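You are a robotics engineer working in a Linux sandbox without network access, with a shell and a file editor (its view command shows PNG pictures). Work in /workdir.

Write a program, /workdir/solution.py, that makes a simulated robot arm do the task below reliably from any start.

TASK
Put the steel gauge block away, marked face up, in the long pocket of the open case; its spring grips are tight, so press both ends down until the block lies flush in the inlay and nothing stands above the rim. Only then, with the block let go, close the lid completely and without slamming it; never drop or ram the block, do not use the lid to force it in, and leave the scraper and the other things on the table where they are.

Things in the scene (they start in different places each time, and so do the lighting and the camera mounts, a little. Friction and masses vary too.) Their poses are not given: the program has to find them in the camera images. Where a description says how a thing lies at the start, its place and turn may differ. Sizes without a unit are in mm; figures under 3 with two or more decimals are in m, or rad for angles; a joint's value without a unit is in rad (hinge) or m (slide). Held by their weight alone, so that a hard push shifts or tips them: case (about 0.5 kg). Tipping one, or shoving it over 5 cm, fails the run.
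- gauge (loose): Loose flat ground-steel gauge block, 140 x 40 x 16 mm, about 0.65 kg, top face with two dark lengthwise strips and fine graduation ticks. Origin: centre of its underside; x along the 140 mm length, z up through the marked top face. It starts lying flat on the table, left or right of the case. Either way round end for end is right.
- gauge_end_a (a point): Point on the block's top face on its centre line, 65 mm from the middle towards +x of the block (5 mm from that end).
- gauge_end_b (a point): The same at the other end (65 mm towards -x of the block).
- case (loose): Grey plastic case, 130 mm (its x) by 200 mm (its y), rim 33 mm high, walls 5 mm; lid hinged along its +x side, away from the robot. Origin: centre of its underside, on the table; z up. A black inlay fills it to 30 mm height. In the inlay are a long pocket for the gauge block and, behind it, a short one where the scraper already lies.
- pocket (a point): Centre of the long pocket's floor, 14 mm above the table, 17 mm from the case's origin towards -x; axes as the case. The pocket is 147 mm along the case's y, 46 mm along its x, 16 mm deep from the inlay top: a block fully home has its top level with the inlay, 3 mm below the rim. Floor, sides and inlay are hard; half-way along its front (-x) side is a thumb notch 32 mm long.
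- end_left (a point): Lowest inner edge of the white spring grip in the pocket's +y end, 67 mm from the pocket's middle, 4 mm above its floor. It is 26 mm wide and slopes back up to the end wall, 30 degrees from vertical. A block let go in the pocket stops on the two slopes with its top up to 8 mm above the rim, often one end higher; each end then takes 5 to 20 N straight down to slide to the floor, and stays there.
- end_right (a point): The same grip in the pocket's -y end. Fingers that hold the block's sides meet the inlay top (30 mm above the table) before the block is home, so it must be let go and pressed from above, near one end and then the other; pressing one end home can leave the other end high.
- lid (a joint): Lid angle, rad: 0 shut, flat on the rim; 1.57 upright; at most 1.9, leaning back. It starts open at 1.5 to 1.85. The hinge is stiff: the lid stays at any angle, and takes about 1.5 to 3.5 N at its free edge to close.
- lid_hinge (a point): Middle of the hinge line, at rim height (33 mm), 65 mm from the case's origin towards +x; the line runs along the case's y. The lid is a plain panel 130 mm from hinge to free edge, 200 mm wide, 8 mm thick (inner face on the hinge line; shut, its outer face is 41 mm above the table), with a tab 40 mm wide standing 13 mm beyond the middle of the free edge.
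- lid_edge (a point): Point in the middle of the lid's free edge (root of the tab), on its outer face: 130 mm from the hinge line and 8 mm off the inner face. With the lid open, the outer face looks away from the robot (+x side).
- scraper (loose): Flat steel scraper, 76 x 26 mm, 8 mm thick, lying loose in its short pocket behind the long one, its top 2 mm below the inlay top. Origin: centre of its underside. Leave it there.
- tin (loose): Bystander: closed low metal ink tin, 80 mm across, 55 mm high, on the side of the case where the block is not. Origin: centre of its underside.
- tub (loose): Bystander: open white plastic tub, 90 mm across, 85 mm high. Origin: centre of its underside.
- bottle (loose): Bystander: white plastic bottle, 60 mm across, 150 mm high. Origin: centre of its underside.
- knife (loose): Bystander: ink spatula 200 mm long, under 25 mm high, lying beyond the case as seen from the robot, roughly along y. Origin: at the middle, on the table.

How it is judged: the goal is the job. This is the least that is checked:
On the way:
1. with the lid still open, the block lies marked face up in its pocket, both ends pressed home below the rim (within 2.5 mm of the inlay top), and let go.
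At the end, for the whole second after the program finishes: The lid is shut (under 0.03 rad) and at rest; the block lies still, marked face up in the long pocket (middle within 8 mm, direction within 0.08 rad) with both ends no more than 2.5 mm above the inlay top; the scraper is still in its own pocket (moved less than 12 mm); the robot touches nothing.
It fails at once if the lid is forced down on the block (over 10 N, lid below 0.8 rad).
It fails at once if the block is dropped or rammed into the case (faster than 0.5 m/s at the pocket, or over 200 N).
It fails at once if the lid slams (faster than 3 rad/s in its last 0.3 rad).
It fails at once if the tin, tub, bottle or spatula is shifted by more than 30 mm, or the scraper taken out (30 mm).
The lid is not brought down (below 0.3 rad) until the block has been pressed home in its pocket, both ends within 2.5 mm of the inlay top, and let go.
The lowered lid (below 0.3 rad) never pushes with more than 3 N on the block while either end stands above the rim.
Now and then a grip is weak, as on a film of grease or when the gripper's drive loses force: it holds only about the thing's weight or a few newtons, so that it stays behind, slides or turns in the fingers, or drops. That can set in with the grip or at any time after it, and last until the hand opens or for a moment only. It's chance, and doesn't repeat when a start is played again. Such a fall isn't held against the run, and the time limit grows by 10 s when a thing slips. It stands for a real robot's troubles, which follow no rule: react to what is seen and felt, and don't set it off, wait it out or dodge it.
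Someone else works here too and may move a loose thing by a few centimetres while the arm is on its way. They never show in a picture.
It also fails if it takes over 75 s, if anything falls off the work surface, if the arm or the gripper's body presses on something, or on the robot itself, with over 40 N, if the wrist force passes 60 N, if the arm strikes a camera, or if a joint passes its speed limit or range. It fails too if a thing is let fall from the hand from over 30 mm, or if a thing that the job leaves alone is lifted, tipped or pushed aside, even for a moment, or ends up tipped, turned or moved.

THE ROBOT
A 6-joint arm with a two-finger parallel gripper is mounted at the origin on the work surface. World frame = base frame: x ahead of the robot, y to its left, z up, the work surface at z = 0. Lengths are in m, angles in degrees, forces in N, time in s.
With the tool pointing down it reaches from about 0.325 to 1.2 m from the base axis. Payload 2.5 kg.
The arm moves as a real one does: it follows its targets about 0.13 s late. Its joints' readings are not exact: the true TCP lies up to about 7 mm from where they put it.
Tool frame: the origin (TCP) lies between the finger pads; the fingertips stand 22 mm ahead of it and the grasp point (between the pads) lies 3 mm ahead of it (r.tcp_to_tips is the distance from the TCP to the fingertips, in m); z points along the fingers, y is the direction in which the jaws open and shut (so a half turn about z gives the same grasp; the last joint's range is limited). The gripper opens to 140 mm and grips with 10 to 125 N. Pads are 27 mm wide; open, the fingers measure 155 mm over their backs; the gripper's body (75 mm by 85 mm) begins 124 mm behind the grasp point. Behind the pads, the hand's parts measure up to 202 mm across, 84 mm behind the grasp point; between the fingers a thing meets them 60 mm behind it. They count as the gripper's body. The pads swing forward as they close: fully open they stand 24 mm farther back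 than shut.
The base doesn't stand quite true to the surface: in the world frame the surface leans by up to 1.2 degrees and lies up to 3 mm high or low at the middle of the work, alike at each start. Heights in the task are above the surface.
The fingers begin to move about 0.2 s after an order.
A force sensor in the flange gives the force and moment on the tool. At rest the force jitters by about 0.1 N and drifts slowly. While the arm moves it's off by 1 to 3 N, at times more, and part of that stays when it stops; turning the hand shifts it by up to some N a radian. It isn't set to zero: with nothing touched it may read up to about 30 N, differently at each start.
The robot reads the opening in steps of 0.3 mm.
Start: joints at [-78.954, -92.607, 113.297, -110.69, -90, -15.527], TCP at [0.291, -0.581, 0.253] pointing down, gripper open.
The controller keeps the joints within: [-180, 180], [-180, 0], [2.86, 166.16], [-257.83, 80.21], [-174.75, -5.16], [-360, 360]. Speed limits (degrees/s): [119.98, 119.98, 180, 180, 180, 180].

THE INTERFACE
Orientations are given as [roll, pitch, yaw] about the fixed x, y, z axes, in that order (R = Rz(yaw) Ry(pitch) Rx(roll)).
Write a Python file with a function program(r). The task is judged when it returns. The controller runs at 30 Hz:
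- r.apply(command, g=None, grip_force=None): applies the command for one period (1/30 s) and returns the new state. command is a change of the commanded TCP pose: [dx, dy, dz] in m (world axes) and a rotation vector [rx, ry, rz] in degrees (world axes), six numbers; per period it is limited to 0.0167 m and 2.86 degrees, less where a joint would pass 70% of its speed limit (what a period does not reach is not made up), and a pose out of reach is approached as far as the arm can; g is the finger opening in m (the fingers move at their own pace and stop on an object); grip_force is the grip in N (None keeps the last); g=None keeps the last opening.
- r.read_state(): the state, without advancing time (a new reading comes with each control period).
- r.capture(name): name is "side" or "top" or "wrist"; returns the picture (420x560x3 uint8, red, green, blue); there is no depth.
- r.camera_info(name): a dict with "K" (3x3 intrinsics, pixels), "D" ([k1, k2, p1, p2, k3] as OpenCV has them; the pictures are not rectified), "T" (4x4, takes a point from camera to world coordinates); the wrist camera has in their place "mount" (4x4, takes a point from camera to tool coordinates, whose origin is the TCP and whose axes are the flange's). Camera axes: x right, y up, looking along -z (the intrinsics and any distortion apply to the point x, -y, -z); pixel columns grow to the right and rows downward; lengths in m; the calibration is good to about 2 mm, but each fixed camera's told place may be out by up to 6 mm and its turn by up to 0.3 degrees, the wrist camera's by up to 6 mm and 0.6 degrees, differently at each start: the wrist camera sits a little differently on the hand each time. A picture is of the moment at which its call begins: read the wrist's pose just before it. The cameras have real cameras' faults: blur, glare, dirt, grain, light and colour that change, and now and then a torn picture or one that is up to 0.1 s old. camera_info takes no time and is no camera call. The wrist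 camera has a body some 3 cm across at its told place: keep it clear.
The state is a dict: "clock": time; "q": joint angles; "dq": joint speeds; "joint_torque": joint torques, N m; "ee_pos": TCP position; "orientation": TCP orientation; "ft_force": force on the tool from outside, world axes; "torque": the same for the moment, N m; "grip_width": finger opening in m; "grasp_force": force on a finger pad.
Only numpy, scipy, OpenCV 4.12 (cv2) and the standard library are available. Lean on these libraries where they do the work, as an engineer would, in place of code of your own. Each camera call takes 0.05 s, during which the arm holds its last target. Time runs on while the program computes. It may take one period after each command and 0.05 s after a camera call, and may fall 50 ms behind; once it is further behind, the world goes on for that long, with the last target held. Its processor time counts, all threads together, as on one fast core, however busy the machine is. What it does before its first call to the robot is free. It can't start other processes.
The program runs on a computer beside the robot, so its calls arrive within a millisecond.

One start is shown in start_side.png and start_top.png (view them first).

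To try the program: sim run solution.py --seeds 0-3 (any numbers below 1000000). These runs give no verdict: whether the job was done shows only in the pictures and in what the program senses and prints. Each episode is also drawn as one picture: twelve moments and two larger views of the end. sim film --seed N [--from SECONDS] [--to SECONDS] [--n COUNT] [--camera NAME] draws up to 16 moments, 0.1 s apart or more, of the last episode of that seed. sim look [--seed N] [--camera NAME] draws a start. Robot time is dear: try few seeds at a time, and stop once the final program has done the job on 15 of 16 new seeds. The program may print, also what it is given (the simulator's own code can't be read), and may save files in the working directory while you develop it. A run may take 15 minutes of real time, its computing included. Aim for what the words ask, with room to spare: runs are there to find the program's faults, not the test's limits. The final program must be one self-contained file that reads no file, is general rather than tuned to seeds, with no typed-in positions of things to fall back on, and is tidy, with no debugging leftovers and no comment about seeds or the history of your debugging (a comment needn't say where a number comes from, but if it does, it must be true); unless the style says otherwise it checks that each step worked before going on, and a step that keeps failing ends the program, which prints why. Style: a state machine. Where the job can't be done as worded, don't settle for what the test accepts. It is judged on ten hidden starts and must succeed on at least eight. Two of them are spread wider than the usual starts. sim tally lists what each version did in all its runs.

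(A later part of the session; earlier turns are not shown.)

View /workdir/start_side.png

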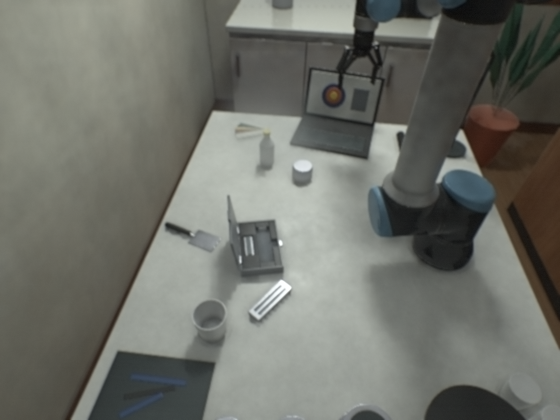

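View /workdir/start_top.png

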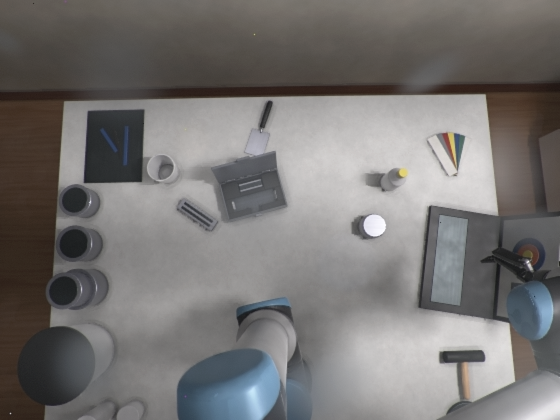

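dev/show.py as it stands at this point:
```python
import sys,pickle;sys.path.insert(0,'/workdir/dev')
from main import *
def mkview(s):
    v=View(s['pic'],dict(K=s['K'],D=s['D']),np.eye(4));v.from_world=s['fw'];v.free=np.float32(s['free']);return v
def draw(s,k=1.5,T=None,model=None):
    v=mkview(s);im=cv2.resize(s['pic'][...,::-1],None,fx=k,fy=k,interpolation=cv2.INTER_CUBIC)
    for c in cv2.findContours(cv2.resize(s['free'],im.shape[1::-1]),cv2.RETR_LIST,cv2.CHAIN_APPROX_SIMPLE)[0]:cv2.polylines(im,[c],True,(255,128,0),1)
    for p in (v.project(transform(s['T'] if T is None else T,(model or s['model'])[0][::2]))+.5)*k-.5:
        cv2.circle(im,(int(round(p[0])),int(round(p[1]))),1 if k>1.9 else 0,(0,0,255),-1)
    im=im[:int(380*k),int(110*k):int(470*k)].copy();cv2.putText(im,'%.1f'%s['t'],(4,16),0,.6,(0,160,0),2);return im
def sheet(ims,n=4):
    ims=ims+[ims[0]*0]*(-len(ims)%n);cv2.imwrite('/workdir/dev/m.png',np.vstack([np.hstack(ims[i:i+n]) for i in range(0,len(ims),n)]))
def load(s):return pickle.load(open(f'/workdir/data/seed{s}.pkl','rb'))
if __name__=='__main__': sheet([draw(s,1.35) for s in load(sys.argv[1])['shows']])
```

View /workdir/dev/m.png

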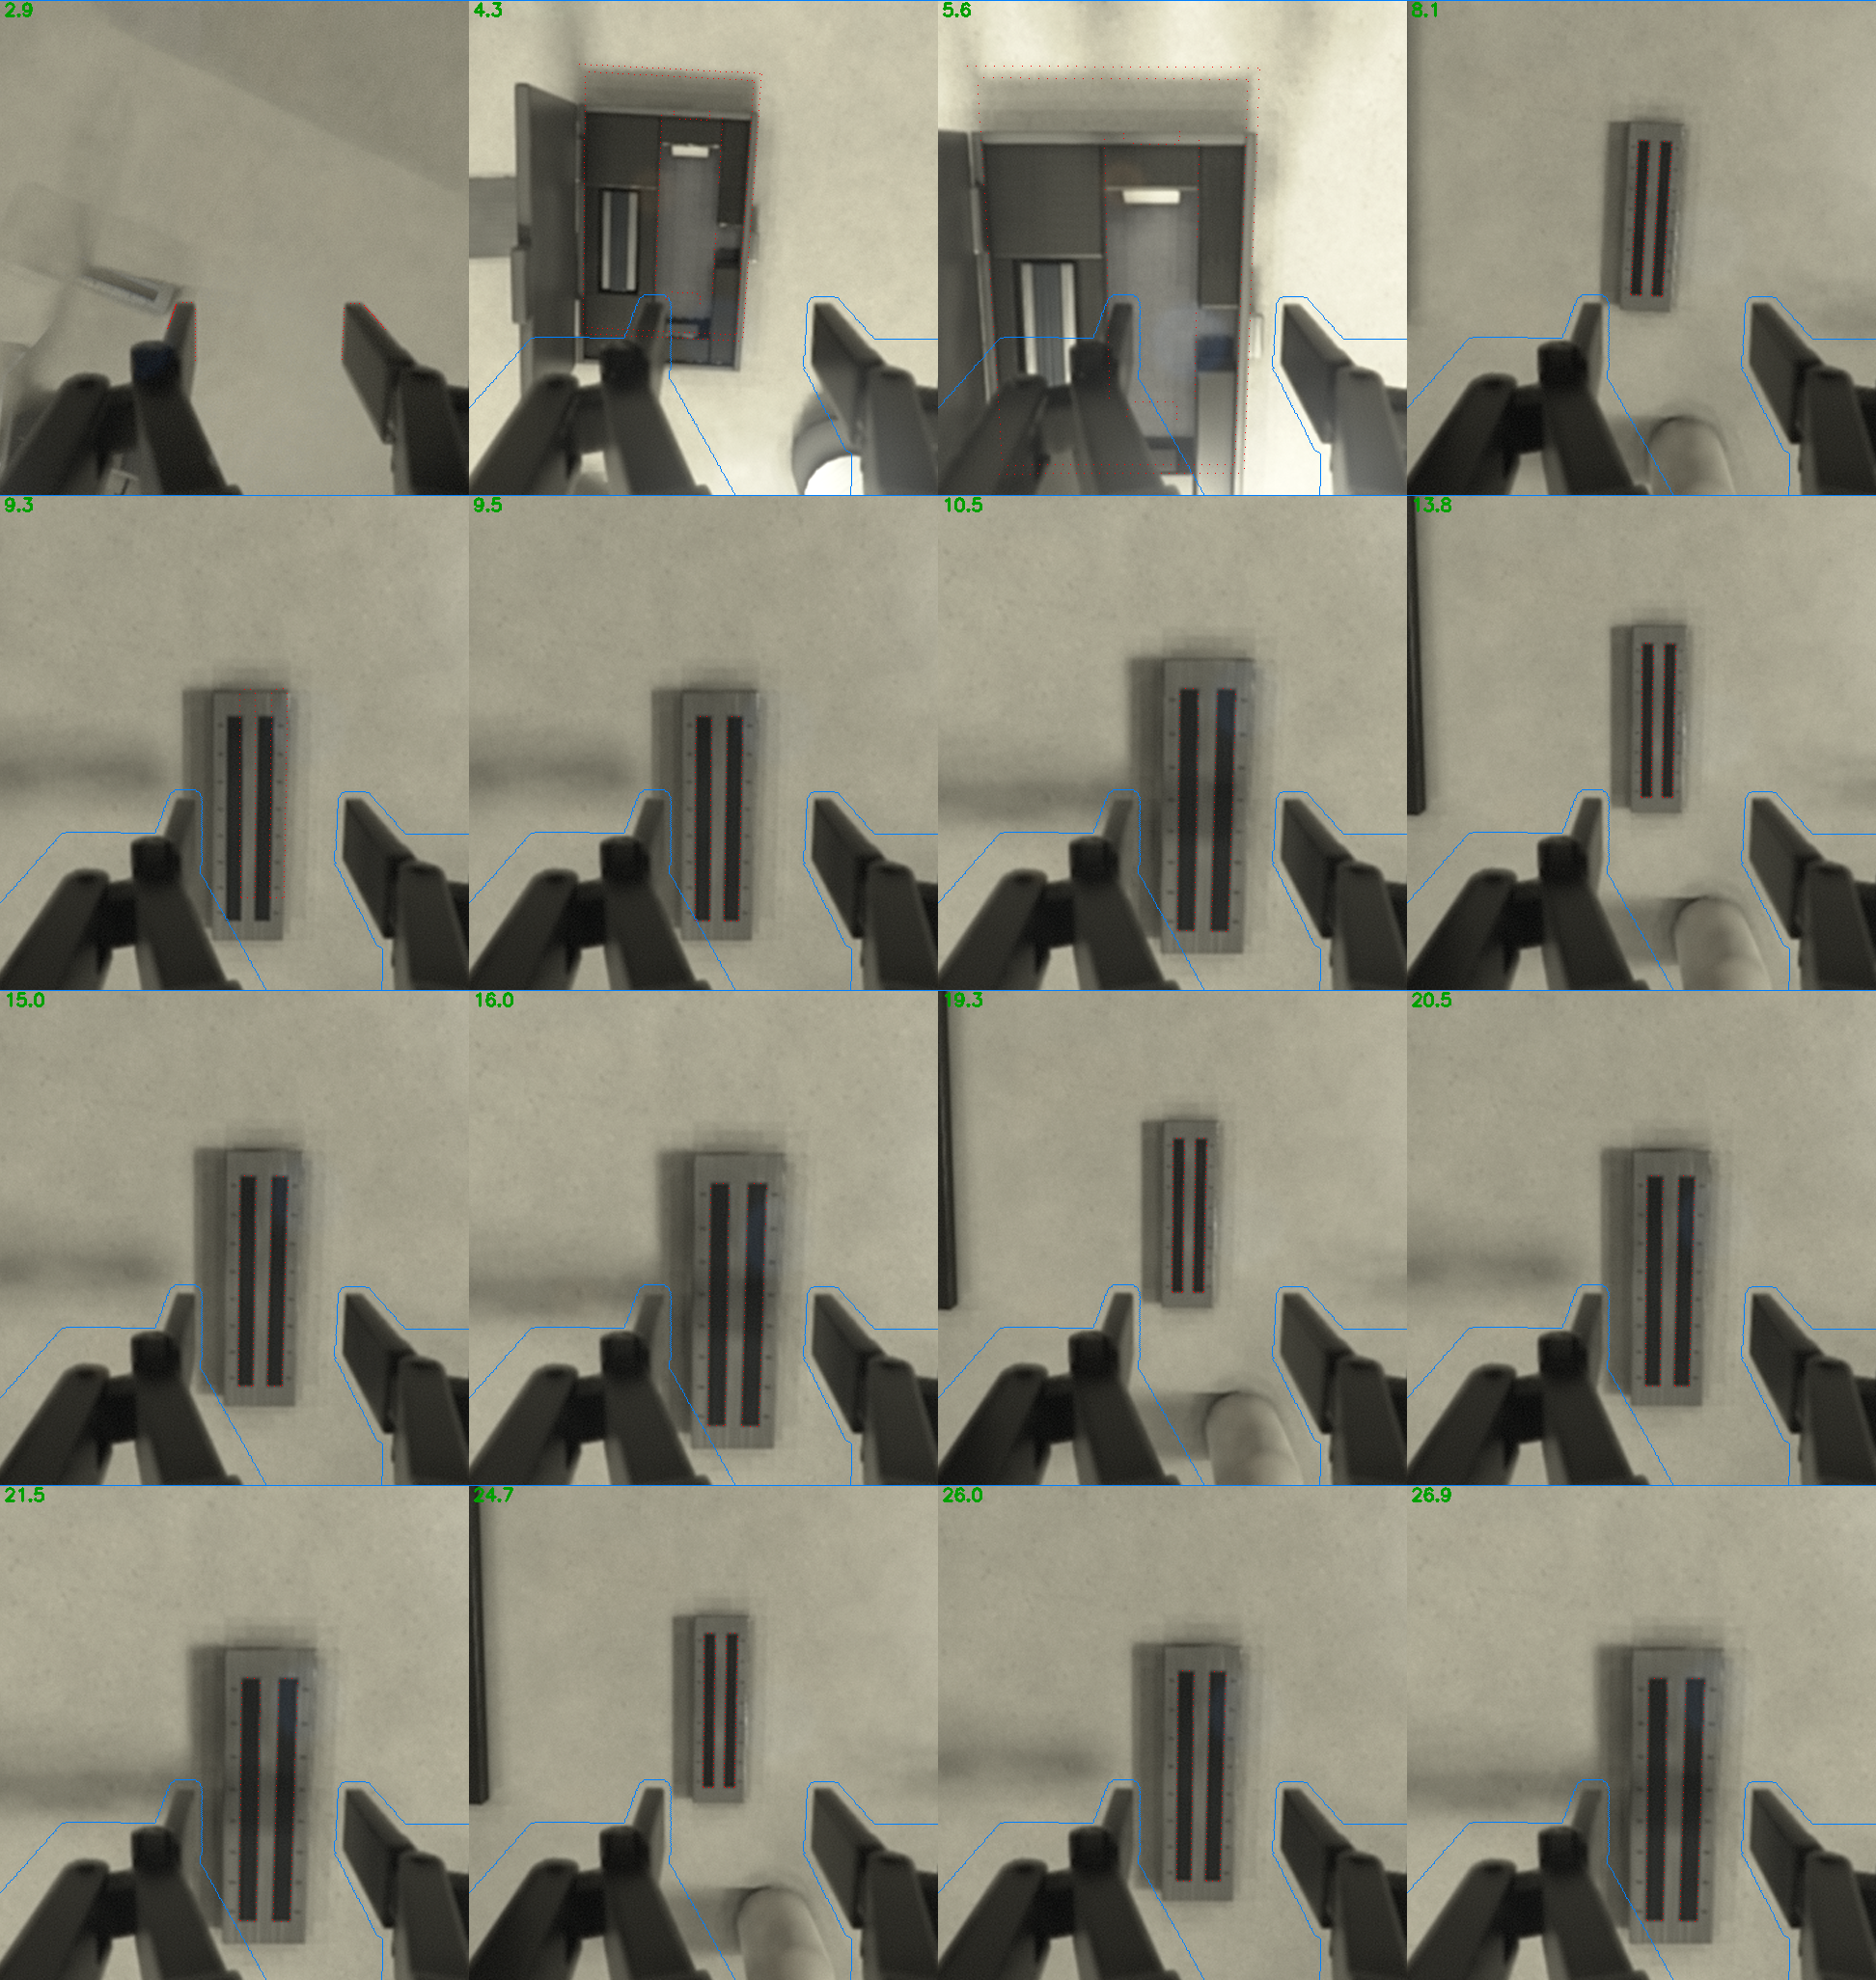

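```bash
cd /workdir; cat > dev/t2.py <<'E'
from show import *
S=load(2)['shows']
ims=[]
for s in S[1:3]:
    v=mkview(s);T=pose(.552,.064,.002,-14.6*DEG)
    m=v.fit(CASE_EMPTY,T,spread(5,5,5,.6,.6,2),(8,5,3,2));print(between(np.eye(4),m.pose)*1e3,m.score)
    T=m.pose
    out=[]
    for z in (.033,.014):
        X,Y=np.meshgrid(np.arange(-80,80,.2),np.arange(110,-110,-.2))
        P=v.project(transform(T,np.dstack([X*MM,Y*MM,X*0+z])))
        o=cv2.remap(s['pic'],np.float32(P),None,cv2.INTER_CUBIC)[...,::-1];o=cv2.convertScaleAbs(o,alpha=1.5)
        for p in CASE_EMPTY.points:
            if abs(p[2]-z)<.008 :cv2.circle(o,(int((p[0]*1e3+80)*5),int((110-p[1]*1e3)*5)),1,(0,0,255),-1)
        out.append(o)
    ims.append(out[0])
cv2.imwrite('m.png',np.hstack(ims))
E
cd dev; python3 t2.py
```

View /workdir/dev/m.png

```text
[ 5.53342087e+02  6.07230948e+01  3.61724273e-01 -9.00642388e+01
 -2.63378928e+00 -2.49732157e+02] 0.7317880794701986
[ 553.49607617   63.61035329    1.95613276   -5.68394071  -12.41666226
 -256.30100051] 0.7340425531914894
```

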